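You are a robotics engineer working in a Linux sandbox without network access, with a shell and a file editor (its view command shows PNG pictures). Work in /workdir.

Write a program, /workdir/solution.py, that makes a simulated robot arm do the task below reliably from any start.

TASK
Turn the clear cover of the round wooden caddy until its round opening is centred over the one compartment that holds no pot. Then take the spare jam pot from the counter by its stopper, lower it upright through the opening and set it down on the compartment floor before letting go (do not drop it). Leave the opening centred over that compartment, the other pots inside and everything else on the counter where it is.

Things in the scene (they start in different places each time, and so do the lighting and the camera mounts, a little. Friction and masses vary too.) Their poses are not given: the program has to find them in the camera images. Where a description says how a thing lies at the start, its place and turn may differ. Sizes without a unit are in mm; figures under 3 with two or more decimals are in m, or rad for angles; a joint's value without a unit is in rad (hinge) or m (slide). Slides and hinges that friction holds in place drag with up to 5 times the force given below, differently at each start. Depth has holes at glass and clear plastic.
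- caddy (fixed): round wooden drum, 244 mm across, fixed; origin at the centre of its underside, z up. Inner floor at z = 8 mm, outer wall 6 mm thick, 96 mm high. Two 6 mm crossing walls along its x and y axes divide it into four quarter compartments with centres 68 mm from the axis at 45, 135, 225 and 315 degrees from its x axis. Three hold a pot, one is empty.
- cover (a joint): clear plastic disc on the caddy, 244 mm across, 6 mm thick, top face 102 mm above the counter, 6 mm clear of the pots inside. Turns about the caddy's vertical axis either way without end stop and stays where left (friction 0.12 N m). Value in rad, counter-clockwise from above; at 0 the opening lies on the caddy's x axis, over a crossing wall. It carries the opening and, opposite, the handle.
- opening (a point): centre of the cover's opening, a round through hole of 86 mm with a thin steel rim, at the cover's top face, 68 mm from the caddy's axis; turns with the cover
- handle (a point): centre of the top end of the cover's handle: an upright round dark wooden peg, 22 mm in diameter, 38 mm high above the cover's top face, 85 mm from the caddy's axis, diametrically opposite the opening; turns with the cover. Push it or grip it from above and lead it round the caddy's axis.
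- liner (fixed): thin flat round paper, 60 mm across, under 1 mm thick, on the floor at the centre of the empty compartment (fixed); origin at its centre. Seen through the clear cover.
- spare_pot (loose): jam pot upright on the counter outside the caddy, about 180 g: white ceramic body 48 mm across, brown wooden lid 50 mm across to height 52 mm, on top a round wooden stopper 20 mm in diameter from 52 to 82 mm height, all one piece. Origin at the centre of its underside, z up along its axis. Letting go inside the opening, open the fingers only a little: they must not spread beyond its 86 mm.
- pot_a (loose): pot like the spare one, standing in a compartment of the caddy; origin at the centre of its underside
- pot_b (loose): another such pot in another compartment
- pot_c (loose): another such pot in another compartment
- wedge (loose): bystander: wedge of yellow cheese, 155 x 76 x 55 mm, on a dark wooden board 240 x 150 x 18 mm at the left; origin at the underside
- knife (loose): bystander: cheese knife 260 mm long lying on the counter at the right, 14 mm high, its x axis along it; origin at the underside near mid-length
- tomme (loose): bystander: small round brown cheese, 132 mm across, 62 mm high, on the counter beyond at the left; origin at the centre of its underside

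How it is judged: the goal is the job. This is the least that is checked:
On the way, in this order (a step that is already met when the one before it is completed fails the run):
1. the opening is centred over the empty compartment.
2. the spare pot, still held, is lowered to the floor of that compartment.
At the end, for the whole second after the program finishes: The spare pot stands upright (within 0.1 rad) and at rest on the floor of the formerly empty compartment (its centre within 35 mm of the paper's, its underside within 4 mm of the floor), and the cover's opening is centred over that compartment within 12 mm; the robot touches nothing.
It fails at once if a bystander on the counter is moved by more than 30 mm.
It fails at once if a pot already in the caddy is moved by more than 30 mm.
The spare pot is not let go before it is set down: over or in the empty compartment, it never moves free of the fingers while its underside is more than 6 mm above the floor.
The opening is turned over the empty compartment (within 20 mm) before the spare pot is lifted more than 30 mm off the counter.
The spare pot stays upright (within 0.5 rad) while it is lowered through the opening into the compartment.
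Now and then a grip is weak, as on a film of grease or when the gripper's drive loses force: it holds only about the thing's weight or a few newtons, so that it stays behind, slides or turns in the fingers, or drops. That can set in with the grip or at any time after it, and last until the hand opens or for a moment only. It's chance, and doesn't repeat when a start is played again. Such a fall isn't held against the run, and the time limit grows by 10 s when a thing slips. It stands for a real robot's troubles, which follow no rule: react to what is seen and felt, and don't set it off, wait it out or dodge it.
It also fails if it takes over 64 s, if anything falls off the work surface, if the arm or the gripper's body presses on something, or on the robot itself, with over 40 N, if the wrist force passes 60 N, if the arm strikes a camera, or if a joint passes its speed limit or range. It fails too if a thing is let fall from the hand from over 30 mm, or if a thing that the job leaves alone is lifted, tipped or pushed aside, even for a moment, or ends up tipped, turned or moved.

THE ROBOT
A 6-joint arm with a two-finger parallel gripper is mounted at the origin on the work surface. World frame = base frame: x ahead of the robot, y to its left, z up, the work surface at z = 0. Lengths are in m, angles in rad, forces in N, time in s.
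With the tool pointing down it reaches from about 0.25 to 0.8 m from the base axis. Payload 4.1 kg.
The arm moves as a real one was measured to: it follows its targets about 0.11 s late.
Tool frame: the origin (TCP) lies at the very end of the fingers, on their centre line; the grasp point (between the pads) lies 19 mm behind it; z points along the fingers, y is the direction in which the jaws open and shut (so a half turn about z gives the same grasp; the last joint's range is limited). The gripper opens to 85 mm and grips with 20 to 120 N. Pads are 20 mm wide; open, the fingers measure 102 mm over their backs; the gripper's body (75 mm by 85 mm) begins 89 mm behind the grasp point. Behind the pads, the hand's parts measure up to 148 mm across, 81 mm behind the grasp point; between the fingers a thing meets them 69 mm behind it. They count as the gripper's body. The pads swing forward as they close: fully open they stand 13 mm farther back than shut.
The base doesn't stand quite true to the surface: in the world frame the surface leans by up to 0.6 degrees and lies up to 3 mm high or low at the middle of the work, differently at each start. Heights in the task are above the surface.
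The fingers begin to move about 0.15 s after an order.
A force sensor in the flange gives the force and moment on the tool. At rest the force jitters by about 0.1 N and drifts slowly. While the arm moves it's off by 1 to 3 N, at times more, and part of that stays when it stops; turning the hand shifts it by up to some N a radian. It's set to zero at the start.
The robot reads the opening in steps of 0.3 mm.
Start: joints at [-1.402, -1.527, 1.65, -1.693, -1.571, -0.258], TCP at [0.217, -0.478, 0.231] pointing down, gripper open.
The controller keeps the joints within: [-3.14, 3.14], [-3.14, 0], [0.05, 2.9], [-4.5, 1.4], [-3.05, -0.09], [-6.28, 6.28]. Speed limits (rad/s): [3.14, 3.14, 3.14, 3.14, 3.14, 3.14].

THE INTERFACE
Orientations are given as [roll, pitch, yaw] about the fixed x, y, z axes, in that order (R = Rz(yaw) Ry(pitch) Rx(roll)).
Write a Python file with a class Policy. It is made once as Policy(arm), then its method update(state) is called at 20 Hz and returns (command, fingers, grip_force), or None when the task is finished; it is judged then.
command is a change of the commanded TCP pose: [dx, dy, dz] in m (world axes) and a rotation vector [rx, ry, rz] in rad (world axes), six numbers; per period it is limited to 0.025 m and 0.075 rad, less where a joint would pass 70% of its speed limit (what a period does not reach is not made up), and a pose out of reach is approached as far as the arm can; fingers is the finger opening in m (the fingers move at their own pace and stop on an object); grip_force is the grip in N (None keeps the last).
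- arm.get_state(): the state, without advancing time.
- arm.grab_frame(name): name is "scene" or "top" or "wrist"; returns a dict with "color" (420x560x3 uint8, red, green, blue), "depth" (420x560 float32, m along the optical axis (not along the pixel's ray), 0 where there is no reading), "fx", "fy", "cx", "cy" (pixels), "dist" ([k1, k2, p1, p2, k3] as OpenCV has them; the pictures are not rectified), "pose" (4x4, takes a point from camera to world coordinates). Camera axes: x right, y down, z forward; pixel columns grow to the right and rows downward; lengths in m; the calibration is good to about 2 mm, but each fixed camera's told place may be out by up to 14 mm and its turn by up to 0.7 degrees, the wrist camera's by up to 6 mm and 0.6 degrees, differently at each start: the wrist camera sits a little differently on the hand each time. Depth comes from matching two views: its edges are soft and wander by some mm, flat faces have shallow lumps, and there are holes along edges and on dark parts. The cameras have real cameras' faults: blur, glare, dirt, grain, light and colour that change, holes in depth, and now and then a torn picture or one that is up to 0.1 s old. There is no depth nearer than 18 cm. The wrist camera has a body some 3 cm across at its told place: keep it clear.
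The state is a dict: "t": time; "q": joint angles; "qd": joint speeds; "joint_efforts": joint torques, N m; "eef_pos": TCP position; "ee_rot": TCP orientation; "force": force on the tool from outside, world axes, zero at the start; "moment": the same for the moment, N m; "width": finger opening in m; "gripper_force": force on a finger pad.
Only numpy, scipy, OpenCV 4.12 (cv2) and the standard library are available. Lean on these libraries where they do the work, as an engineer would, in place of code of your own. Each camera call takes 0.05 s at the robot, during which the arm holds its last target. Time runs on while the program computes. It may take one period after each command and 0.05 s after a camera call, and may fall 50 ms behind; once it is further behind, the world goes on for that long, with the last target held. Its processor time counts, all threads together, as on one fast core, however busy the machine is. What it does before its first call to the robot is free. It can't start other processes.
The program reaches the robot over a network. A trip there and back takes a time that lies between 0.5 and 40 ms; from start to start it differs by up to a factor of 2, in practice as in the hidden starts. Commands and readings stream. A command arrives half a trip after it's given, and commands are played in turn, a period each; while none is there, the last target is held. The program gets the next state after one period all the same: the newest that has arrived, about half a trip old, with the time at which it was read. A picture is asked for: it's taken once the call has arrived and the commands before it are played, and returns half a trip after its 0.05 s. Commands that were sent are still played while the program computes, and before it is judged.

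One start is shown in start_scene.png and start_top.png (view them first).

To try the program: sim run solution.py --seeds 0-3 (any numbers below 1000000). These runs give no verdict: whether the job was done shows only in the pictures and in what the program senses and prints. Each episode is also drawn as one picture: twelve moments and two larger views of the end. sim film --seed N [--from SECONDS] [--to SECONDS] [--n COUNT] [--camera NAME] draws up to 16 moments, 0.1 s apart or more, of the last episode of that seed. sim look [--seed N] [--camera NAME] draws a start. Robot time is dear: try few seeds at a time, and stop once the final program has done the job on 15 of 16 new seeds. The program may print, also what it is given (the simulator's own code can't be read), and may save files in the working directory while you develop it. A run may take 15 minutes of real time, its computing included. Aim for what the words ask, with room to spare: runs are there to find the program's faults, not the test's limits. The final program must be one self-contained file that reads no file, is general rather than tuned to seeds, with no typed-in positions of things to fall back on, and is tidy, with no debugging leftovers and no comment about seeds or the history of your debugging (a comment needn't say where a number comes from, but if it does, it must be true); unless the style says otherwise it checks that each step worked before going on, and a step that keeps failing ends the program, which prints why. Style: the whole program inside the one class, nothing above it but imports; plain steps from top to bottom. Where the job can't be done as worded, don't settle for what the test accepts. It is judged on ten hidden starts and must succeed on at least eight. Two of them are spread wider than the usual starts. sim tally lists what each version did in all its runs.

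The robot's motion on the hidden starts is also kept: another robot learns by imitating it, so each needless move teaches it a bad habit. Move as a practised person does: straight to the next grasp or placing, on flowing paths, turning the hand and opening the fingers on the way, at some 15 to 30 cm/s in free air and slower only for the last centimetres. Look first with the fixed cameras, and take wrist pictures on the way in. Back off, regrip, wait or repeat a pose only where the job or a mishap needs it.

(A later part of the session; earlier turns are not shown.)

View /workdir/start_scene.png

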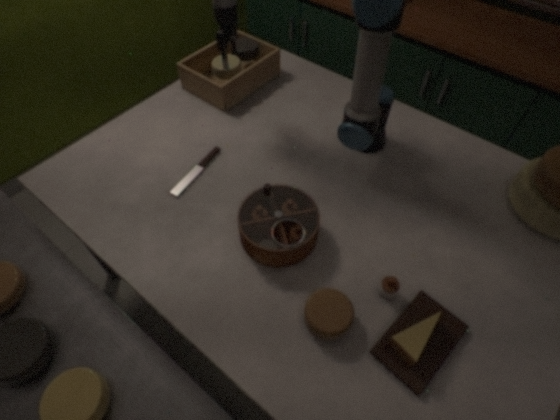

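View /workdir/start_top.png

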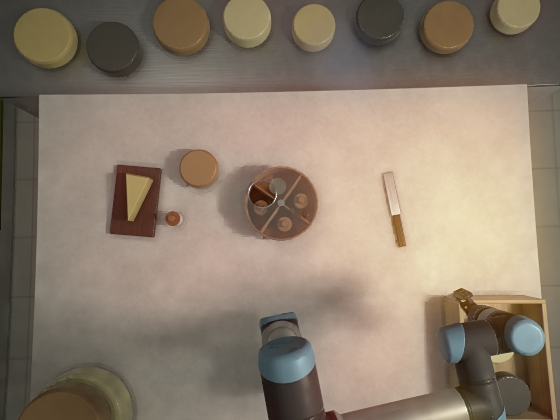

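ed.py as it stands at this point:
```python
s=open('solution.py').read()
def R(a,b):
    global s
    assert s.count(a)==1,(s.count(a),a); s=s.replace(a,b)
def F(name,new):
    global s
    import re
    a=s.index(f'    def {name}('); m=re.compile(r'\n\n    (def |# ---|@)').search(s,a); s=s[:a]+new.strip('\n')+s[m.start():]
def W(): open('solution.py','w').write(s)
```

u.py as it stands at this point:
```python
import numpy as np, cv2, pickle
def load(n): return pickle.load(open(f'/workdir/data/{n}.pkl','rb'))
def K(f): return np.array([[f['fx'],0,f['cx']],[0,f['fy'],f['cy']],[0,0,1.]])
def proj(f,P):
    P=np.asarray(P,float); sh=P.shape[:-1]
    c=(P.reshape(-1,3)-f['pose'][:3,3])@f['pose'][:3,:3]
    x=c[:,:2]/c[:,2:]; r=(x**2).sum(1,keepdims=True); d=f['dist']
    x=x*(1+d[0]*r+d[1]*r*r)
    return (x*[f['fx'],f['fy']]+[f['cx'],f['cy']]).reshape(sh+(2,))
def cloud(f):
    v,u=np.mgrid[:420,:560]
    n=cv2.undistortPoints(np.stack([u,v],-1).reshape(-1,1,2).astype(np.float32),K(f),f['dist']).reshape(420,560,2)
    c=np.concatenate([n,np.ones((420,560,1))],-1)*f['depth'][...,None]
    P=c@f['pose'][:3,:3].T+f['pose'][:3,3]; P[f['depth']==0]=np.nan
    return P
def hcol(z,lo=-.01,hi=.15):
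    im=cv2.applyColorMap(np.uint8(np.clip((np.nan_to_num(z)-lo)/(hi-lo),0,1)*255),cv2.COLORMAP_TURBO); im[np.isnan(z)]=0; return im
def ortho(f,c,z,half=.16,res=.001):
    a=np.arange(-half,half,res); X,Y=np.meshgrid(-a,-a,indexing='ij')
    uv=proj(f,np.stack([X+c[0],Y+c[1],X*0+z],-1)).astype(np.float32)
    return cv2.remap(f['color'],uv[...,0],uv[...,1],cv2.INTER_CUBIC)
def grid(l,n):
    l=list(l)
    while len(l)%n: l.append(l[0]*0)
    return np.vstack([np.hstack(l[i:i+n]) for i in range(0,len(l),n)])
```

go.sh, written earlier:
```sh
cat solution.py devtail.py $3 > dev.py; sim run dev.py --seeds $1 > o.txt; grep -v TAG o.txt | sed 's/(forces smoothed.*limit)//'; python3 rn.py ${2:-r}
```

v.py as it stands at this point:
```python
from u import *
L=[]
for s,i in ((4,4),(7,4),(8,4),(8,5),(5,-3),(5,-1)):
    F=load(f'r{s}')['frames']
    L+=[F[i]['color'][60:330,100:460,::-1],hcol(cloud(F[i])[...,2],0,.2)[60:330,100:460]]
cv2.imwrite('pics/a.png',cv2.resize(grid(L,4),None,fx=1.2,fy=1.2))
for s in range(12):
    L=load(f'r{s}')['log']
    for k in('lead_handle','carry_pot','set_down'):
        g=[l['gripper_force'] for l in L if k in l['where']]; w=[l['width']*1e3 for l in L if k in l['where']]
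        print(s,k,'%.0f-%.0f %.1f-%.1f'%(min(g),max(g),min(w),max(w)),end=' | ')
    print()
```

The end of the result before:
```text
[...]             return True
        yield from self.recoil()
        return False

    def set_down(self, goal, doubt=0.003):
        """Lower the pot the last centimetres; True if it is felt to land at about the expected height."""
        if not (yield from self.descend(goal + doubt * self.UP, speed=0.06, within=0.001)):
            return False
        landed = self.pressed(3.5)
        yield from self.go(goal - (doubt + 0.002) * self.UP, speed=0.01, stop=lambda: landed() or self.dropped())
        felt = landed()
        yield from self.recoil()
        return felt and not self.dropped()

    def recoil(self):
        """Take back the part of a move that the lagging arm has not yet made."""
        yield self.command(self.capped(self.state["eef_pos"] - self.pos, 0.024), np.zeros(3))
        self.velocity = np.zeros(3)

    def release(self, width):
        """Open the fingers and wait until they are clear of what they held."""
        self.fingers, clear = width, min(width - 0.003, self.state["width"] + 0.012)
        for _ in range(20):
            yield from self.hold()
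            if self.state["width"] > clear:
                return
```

```bash
cd /workdir; head -1 o.txt
```

View /workdir/pics/film_48_20.png

```text
seed 20: stopped at 14.78 s: the force at the wrist passed 60 N (14.78 s)
```

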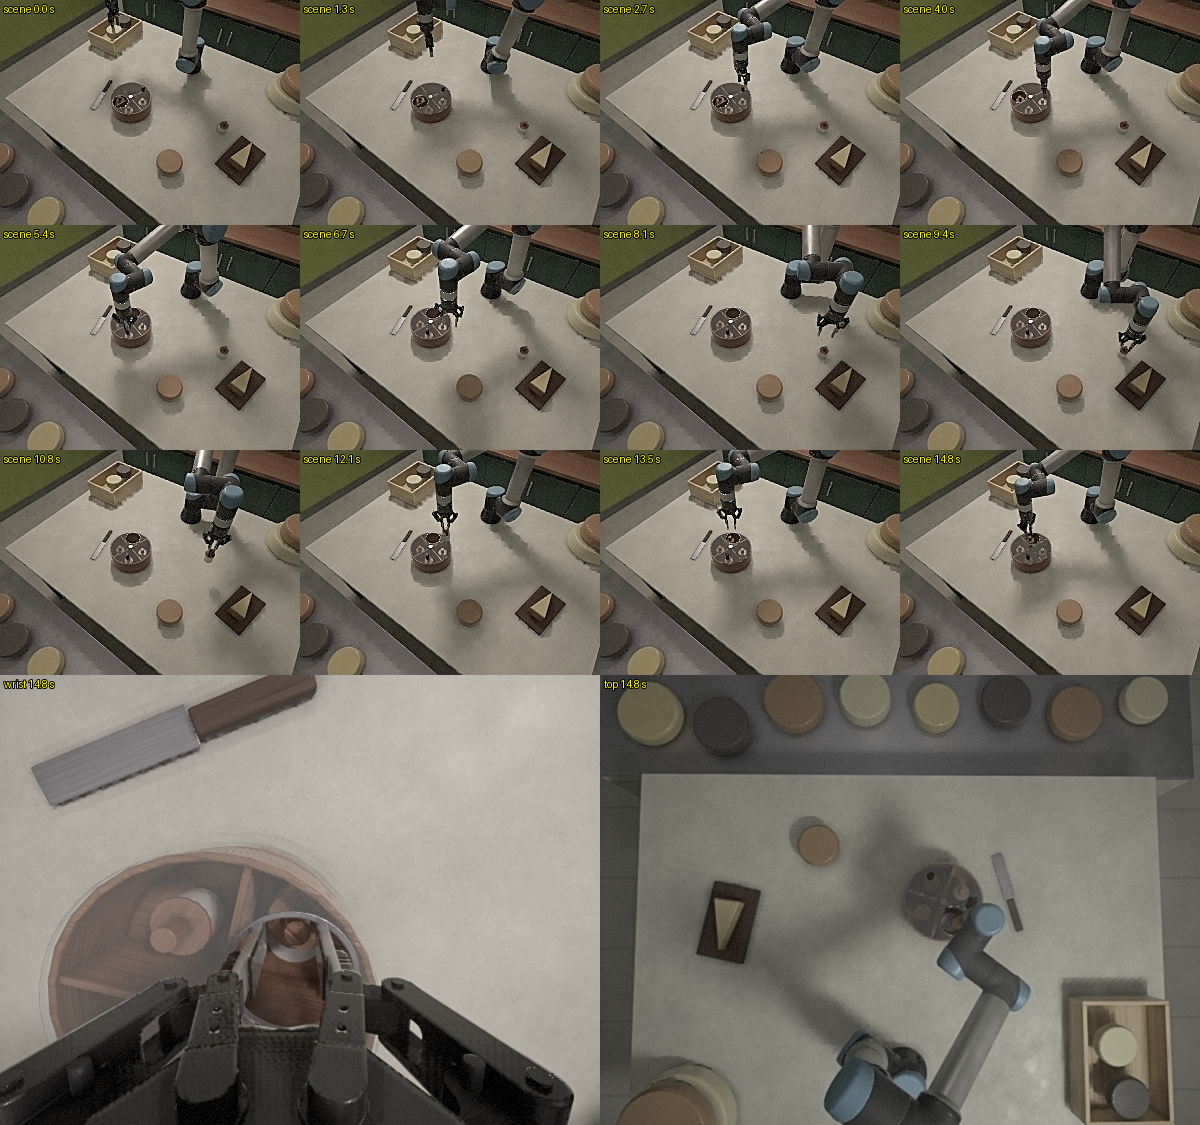

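```bash
cd /workdir; python3 - <<'E'
from ed import *
R('''        self.fingers = self.AJAR if self.in_caddy(self.pot) else self.OPEN
        rot = self.clearest_turn(self.pot - self.GRIP_DEPTH * self.UP)
''','''        reach, self.fingers, speed = -self.GRIP_DEPTH * self.UP, self.OPEN, 0.1
        if self.in_caddy(self.pot):  # it slipped in: a narrow, shallow grip keeps the fingers off the rim
            inward = self.capped((self.opening() - self.pot)[:2] / 4, 0.006)
            reach, self.fingers, speed = self.at_height(inward, -0.015), 0.028, 0.03
        rot = self.clearest_turn(self.pot + reach)
        if self.room(self.pot + reach, rot, self.fingers) < 0:
            raise self.Failure("the hand has no room around the pot's stopper")
''')
R('''        self.hang = self.POT_Z - self.GRIP_DEPTH
        return (yield from self.grip_at(self.pot - self.GRIP_DEPTH * self.UP, rot, self.POT_GRIP))
''','''        self.hang = self.POT_Z + reach[2]
        return (yield from self.grip_at(self.pot + reach, rot, self.POT_GRIP, speed))
''')
R("def grip_at(self, grasp, rot, force):","def grip_at(self, grasp, rot, force, speed=0.1):")
R("self.go(grasp, rot, speed=0.1, within=0.006, stop","self.go(grasp, rot, speed, within=0.06 * speed, stop")
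R("self.go(grasp, rot, speed=0.1)","self.go(grasp, rot, speed)")
R("A place on the counter, in easy reach and not far from where the pot stood, with room around it.","A near place with room around it, in easy reach on the side of the counter where the pot stood.")
R('''        centre = np.array([x.flat[match.argmax()], y.flat[match.argmax()], 0])
        centre[:2] = self.climb(lambda xy: np.mean(clear(inner + [*xy, 0]) - clear(outer + [*xy, 0])), centre[:2], 0.002)
''','''        rough = np.array([x.flat[match.argmax()], y.flat[match.argmax()]])
        fine = self.climb(lambda xy: np.mean(clear(inner + [*xy, 0]) - clear(outer + [*xy, 0])), rough, 0.002)
        centre = self.at_height(fine, 0)
''')
W()
E
bash go.sh 20 i i.py | grep -v 'cover [TF]\|survey'
```

```text
seed 20: ran (19.94 s)
  peaks : {'wrist_N': 11.48, 'joint_speed': 0.5}
  printed:
    8.41 pot False [359.6 400.4  78. ] [ 2.3  3.1 -4.6]
    8.41 pot True [360.1 401.2  77.9] [ 0.5  0.7 -0.1]
    11.93 INJECT cover
    12.38 MISHAP carry_pot/go [ 466.  -144.4  188.4] 0.011822000000000001
    The pot is not where it should be: looking for it.
    12.88 pose 1083 [ 462.  -175.5   91.6] (array([ 464.1, -183.7,   90.8]), array([ -1. ,   0.1, 100. ]))
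    13.08 pose 1103 [ 462.6 -175.5   91.7] (array([ 464.9, -182.6,   90.7]), array([ -1. ,   0.3, 100. ]))
    14.35 pot True [ 462.8 -183.1   90.6] [-2.1 -0.4 -0.1]
    16.71 held 423 0.64 [ 0.4 -4.9 -0.3] tilt 0.03
    17.52 set_down True [ 0.2 -0.3 -0.1]
    18.52 pot True [ 467.2 -158.3   90.4] [-0.6 -4.1 -0.2]
    18.52 rim True [ 528.2 -122.5    0.6] [206.6] off 0.5
    Done: the pot stands 5 mm and the opening lies 0 mm from the compartment's centre.
    q6 -0.4..3.3 lag 32
seed 20 drawn, picture: /workdir/pics/film_49_20.png
1 run
```

```bash
cd /workdir; awk 'length>120' solution.py; sim run solution.py --seeds 100-107 | sed 's/(forces smoothed.*limit)//' | tee f1.txt | grep -v drawn
cat > ends.py <<'E'
from u import *; import re,sys
L=[]
for s,p in re.findall(r'seed (\d+) drawn, picture: (\S+)',open(sys.argv[1]).read()):
    im=cv2.resize(cv2.imread(p)[675:],None,fx=.8,fy=.8,interpolation=cv2.INTER_AREA); cv2.putText(im,s,(5,40),0,.9,(0,0,255),2); L.append(im)
cv2.imwrite('pics/a.png',grid(L,2))
E
python3 ends.py f1.txt
```

View /workdir/pics/a.png

```text
seed 100: ran (14.81 s)
  peaks : {'wrist_N': 8.97, 'joint_speed': 0.41}
  printed:
    Done: the pot stands 1 mm and the opening lies 1 mm from the compartment's centre.
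seed 101: ran (14.76 s)
  peaks : {'wrist_N': 9.37, 'joint_speed': 0.5}
  printed:
    Done: the pot stands 1 mm and the opening lies 0 mm from the compartment's centre.
seed 102: ran (14.35 s)
  peaks : {'wrist_N': 8.27, 'joint_speed': 0.47}
  printed:
    Done: the pot stands 1 mm and the opening lies 0 mm from the compartment's centre.
seed 103: ran (15.05 s)
  peaks : {'wrist_N': 12.62, 'joint_speed': 0.48}
  printed:
    Done: the pot stands 1 mm and the opening lies 0 mm from the compartment's centre.
seed 104: ran (15.81 s)
  peaks : {'wrist_N': 9.47, 'joint_speed': 0.49}
  printed:
    Done: the pot stands 1 mm and the opening lies 0 mm from the compartment's centre.
seed 105: ran (18.02 s)
  peaks : {'wrist_N': 13.26, 'joint_speed': 0.49}
  printed:
    The pot is not where it should be: looking for it.
    Done: the pot stands 0 mm and the opening lies 0 mm from the compartment's centre.
seed 106: ran (14.34 s)
  peaks : {'wrist_N': 12.99, 'joint_speed': 0.46}
  printed:
    Done: the pot stands 1 mm and the opening lies 0 mm from the compartment's centre.
seed 107: ran (16.06 s)
  peaks : {'wrist_N': 8.94, 'joint_speed': 0.5}
  printed:
    Done: the pot stands 1 mm and the opening lies 1 mm from the compartment's centre.
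8 run
```

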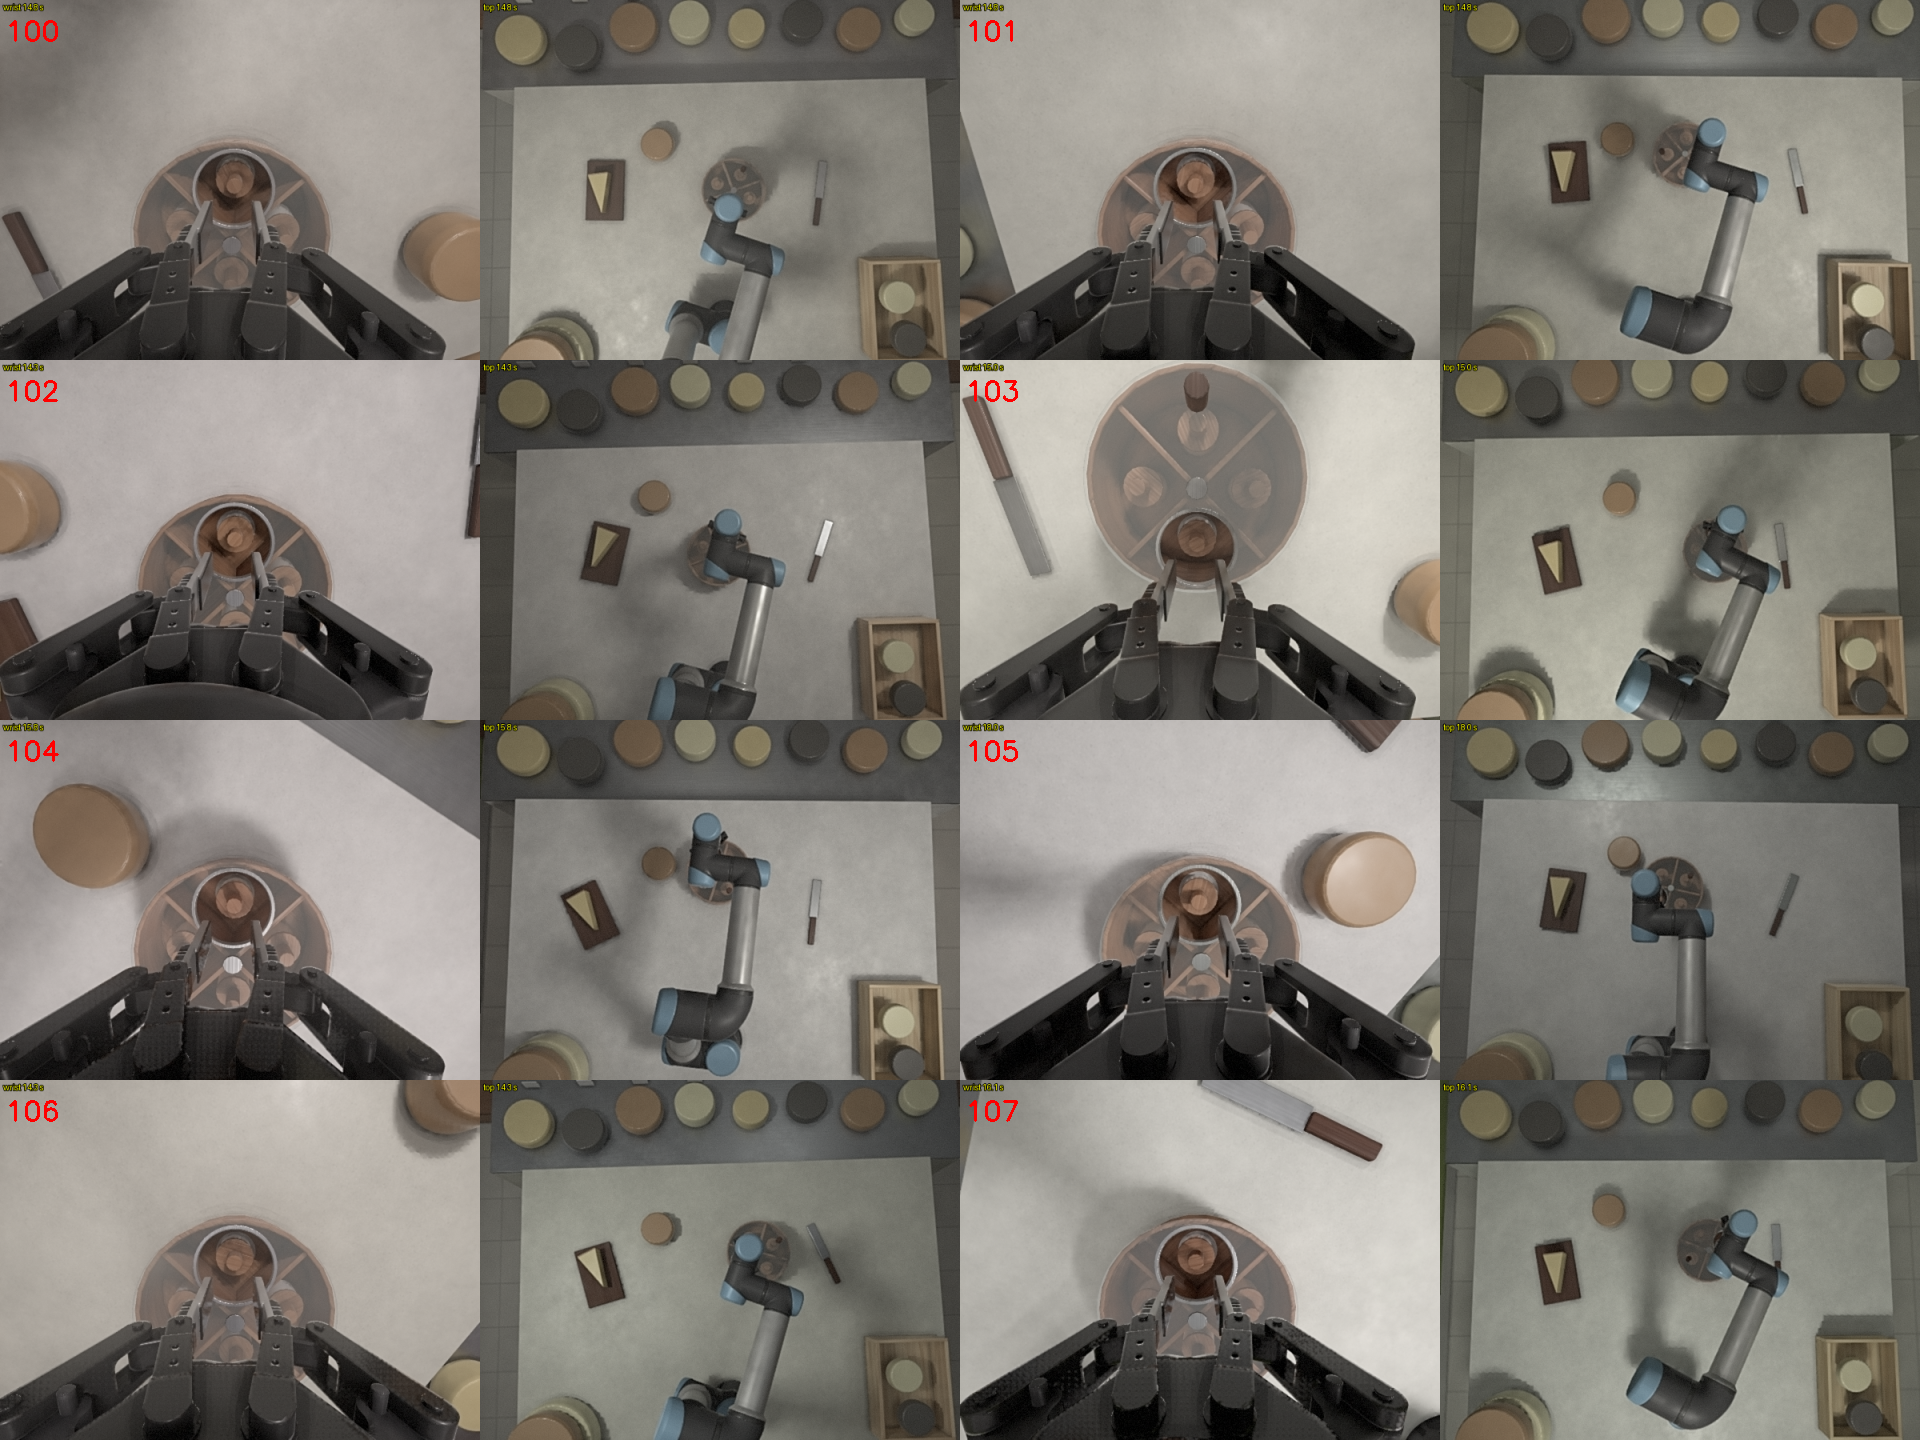

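```bash
cd /workdir; p=$(sim film --seed 105 --from 7 --to 14.5 --n 16 | grep -o '/workdir/[^ ]*png'); cp $p pics/b.png; sim run solution.py --seeds 108-115 | sed 's/(forces smoothed.*limit)//' | tee f2.txt | grep -v drawn; python3 ends.py f2.txt; sim tally
```

View /workdir/pics/b.png

View /workdir/pics/a.png

```text
seed 108: ran (14.36 s)
  peaks : {'wrist_N': 20.67, 'joint_speed': 0.5}
  printed:
    Done: the pot stands 0 mm and the opening lies 1 mm from the compartment's centre.
seed 109: ran (14.72 s)
  peaks : {'wrist_N': 12.36, 'joint_speed': 0.47}
  printed:
    Done: the pot stands 0 mm and the opening lies 2 mm from the compartment's centre.
seed 110: ran (13.75 s)
  peaks : {'wrist_N': 8.26, 'joint_speed': 0.46}
  printed:
    Done: the pot stands 1 mm and the opening lies 1 mm from the compartment's centre.
seed 111: ran (16.01 s)
  peaks : {'wrist_N': 7.75, 'joint_speed': 0.5}
  printed:
    Done: the pot stands 0 mm and the opening lies 1 mm from the compartment's centre.
seed 112: ran (15.21 s)
  peaks : {'wrist_N': 9.18, 'joint_speed': 0.42}
  printed:
    Done: the pot stands 1 mm and the opening lies 1 mm from the compartment's centre.
seed 113: ran (13.55 s)
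  peaks : {'wrist_N': 7.15, 'joint_speed': 0.46}
  printed:
    Done: the pot stands 2 mm and the opening lies 1 mm from the compartment's centre.
seed 114: ran (15.85 s)
  peaks : {'wrist_N': 11.14, 'joint_speed': 0.5}
  printed:
    Done: the pot stands 1 mm and the opening lies 1 mm from the compartment's centre.
seed 115: ran (15.91 s)
  peaks : {'wrist_N': 15.73, 'joint_speed': 0.51}
  printed:
    Done: the pot stands 1 mm and the opening lies 1 mm from the compartment's centre.
8 run
versions 1-4: 24 runs
version 5, dev.py: 8 runs, on seeds 4-11; peak wrist force 16 N, highest fall 0 mm, largest shift of a thing to be left alone 0 mm
version 6, dev.py: 1 runs, on seeds 12; peak wrist force 14 N, highest fall 2 mm, largest shift of a thing to be left alone 0 mm
version 7, dev.py: 1 runs, on seeds 14; peak wrist force 40 N, highest fall 110 mm, largest shift of a thing to be left alone 0 mm
version 8, dev.py: 1 runs, on seeds 13; peak wrist force 14 N, highest fall 77 mm, largest shift of a thing to be left alone 0 mm
version 9, dev.py: 1 runs, on seeds 15; peak wrist force 19 N, highest fall 37 mm, largest shift of a thing to be left alone 0 mm
version 10, dev.py: 4 runs, on seeds 14-17; peak wrist force 19 N, highest fall 122 mm, largest shift of a thing to be left alone 0 mm
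version 11, dev.py: 1 runs, on seeds 16; peak wrist force 9 N, highest fall 122 mm, largest shift of a thing to be left alone 0 mm
version 12, dev.py: 3 runs, on seeds 18-20; peak wrist force 15 N, highest fall 99 mm, largest shift of a thing to be left alone 0 mm
version 13, dev.py: 3 runs, on seeds 1,4,20; peak wrist force 12 N, highest fall 39 mm, largest shift of a thing to be left alone 0 mm
version 14, dev.py: 1 runs, on seeds 20; peak wrist force 62 N, highest fall 66 mm, largest shift of a thing to be left alone 0 mm
version 15, dev.py: 1 runs, on seeds 20; peak wrist force 12 N, highest fall 66 mm, largest shift of a thing to be left alone 0 mm
version 16, solution.py as it stands: 16 runs, on seeds 100-115; peak wrist force 21 N, highest fall 7 mm, largest shift of a thing to be left alone 0 mm
```

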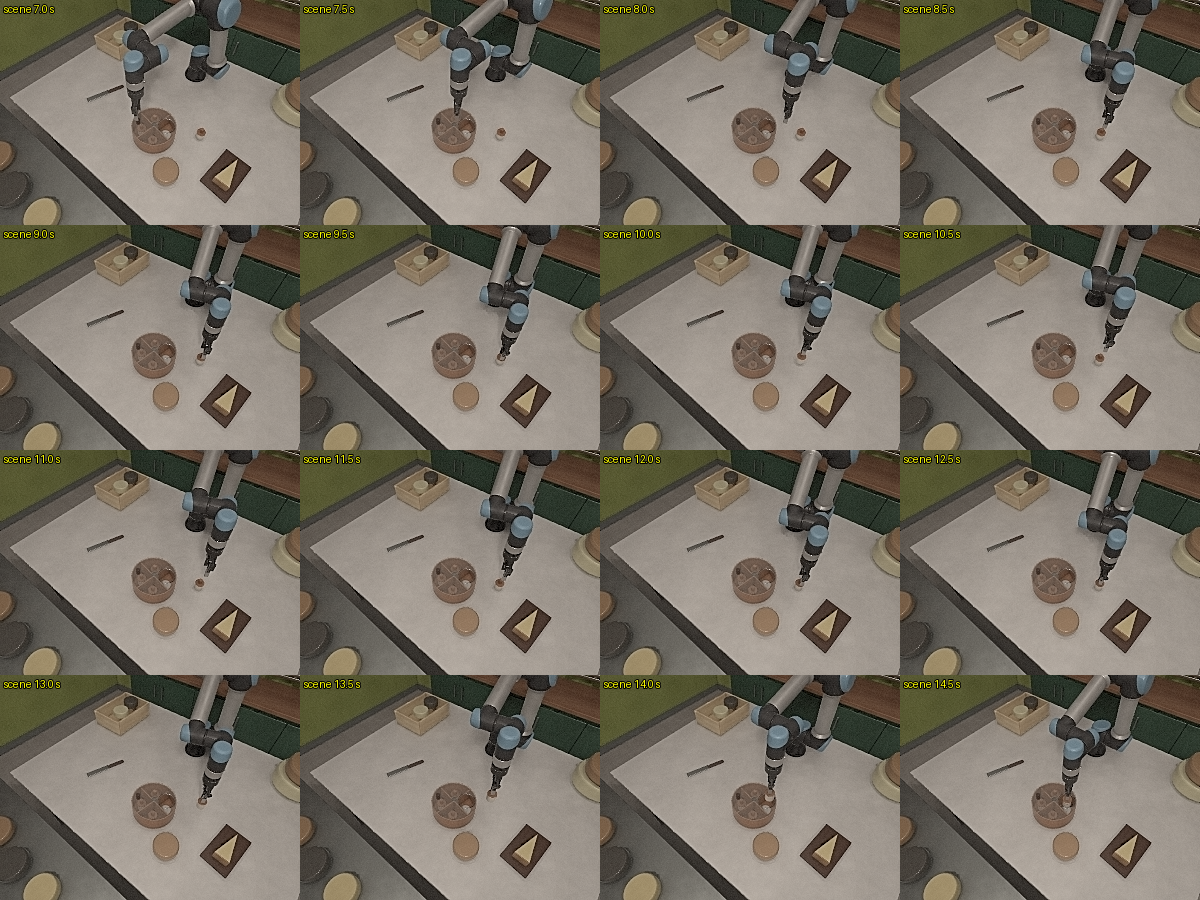

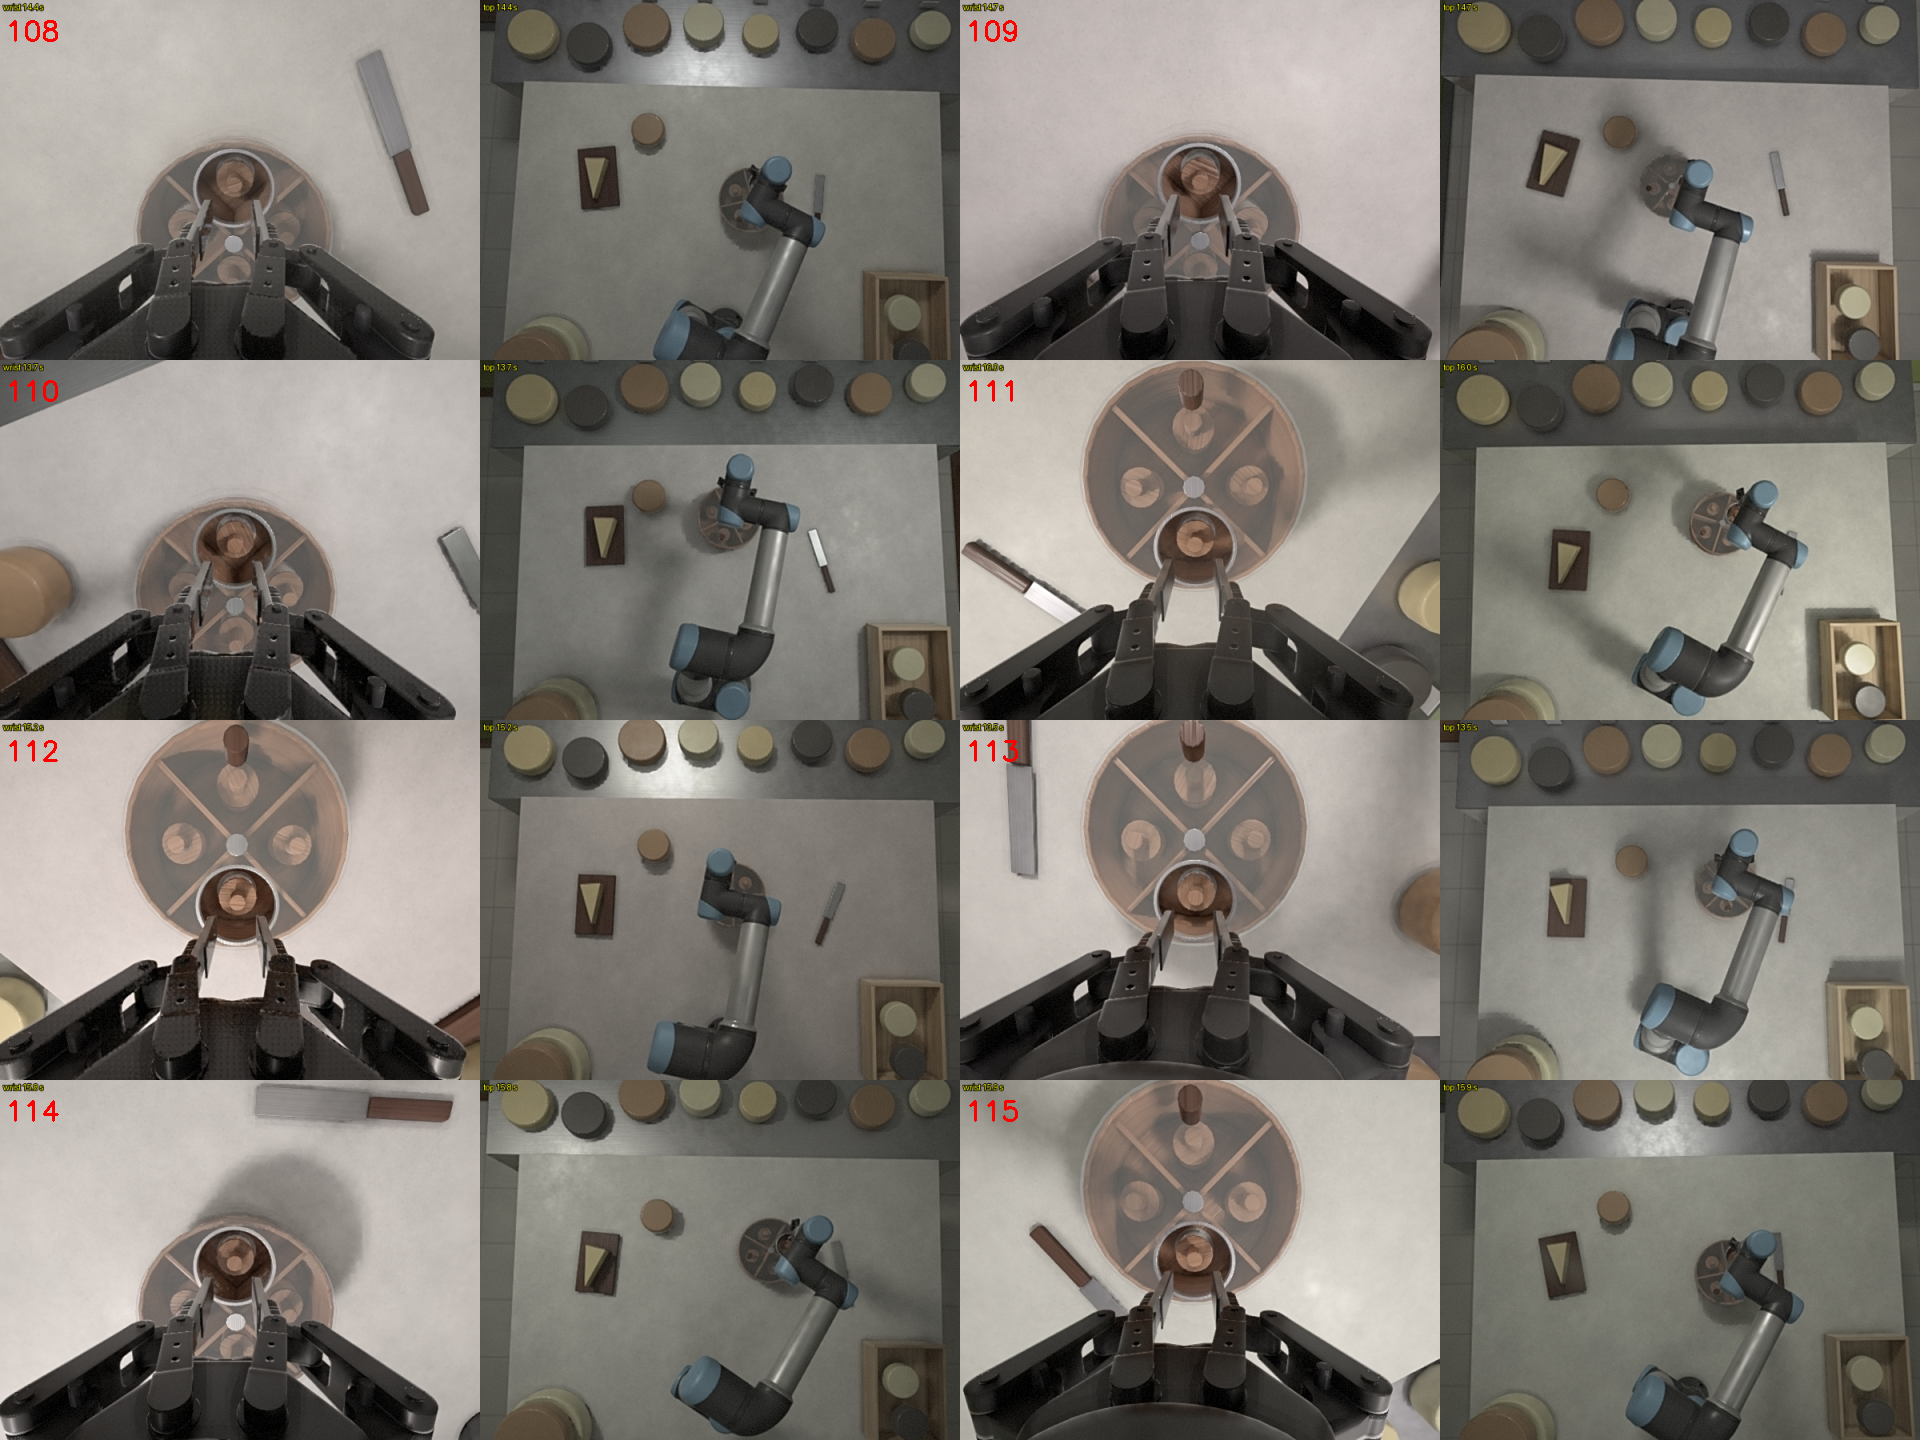

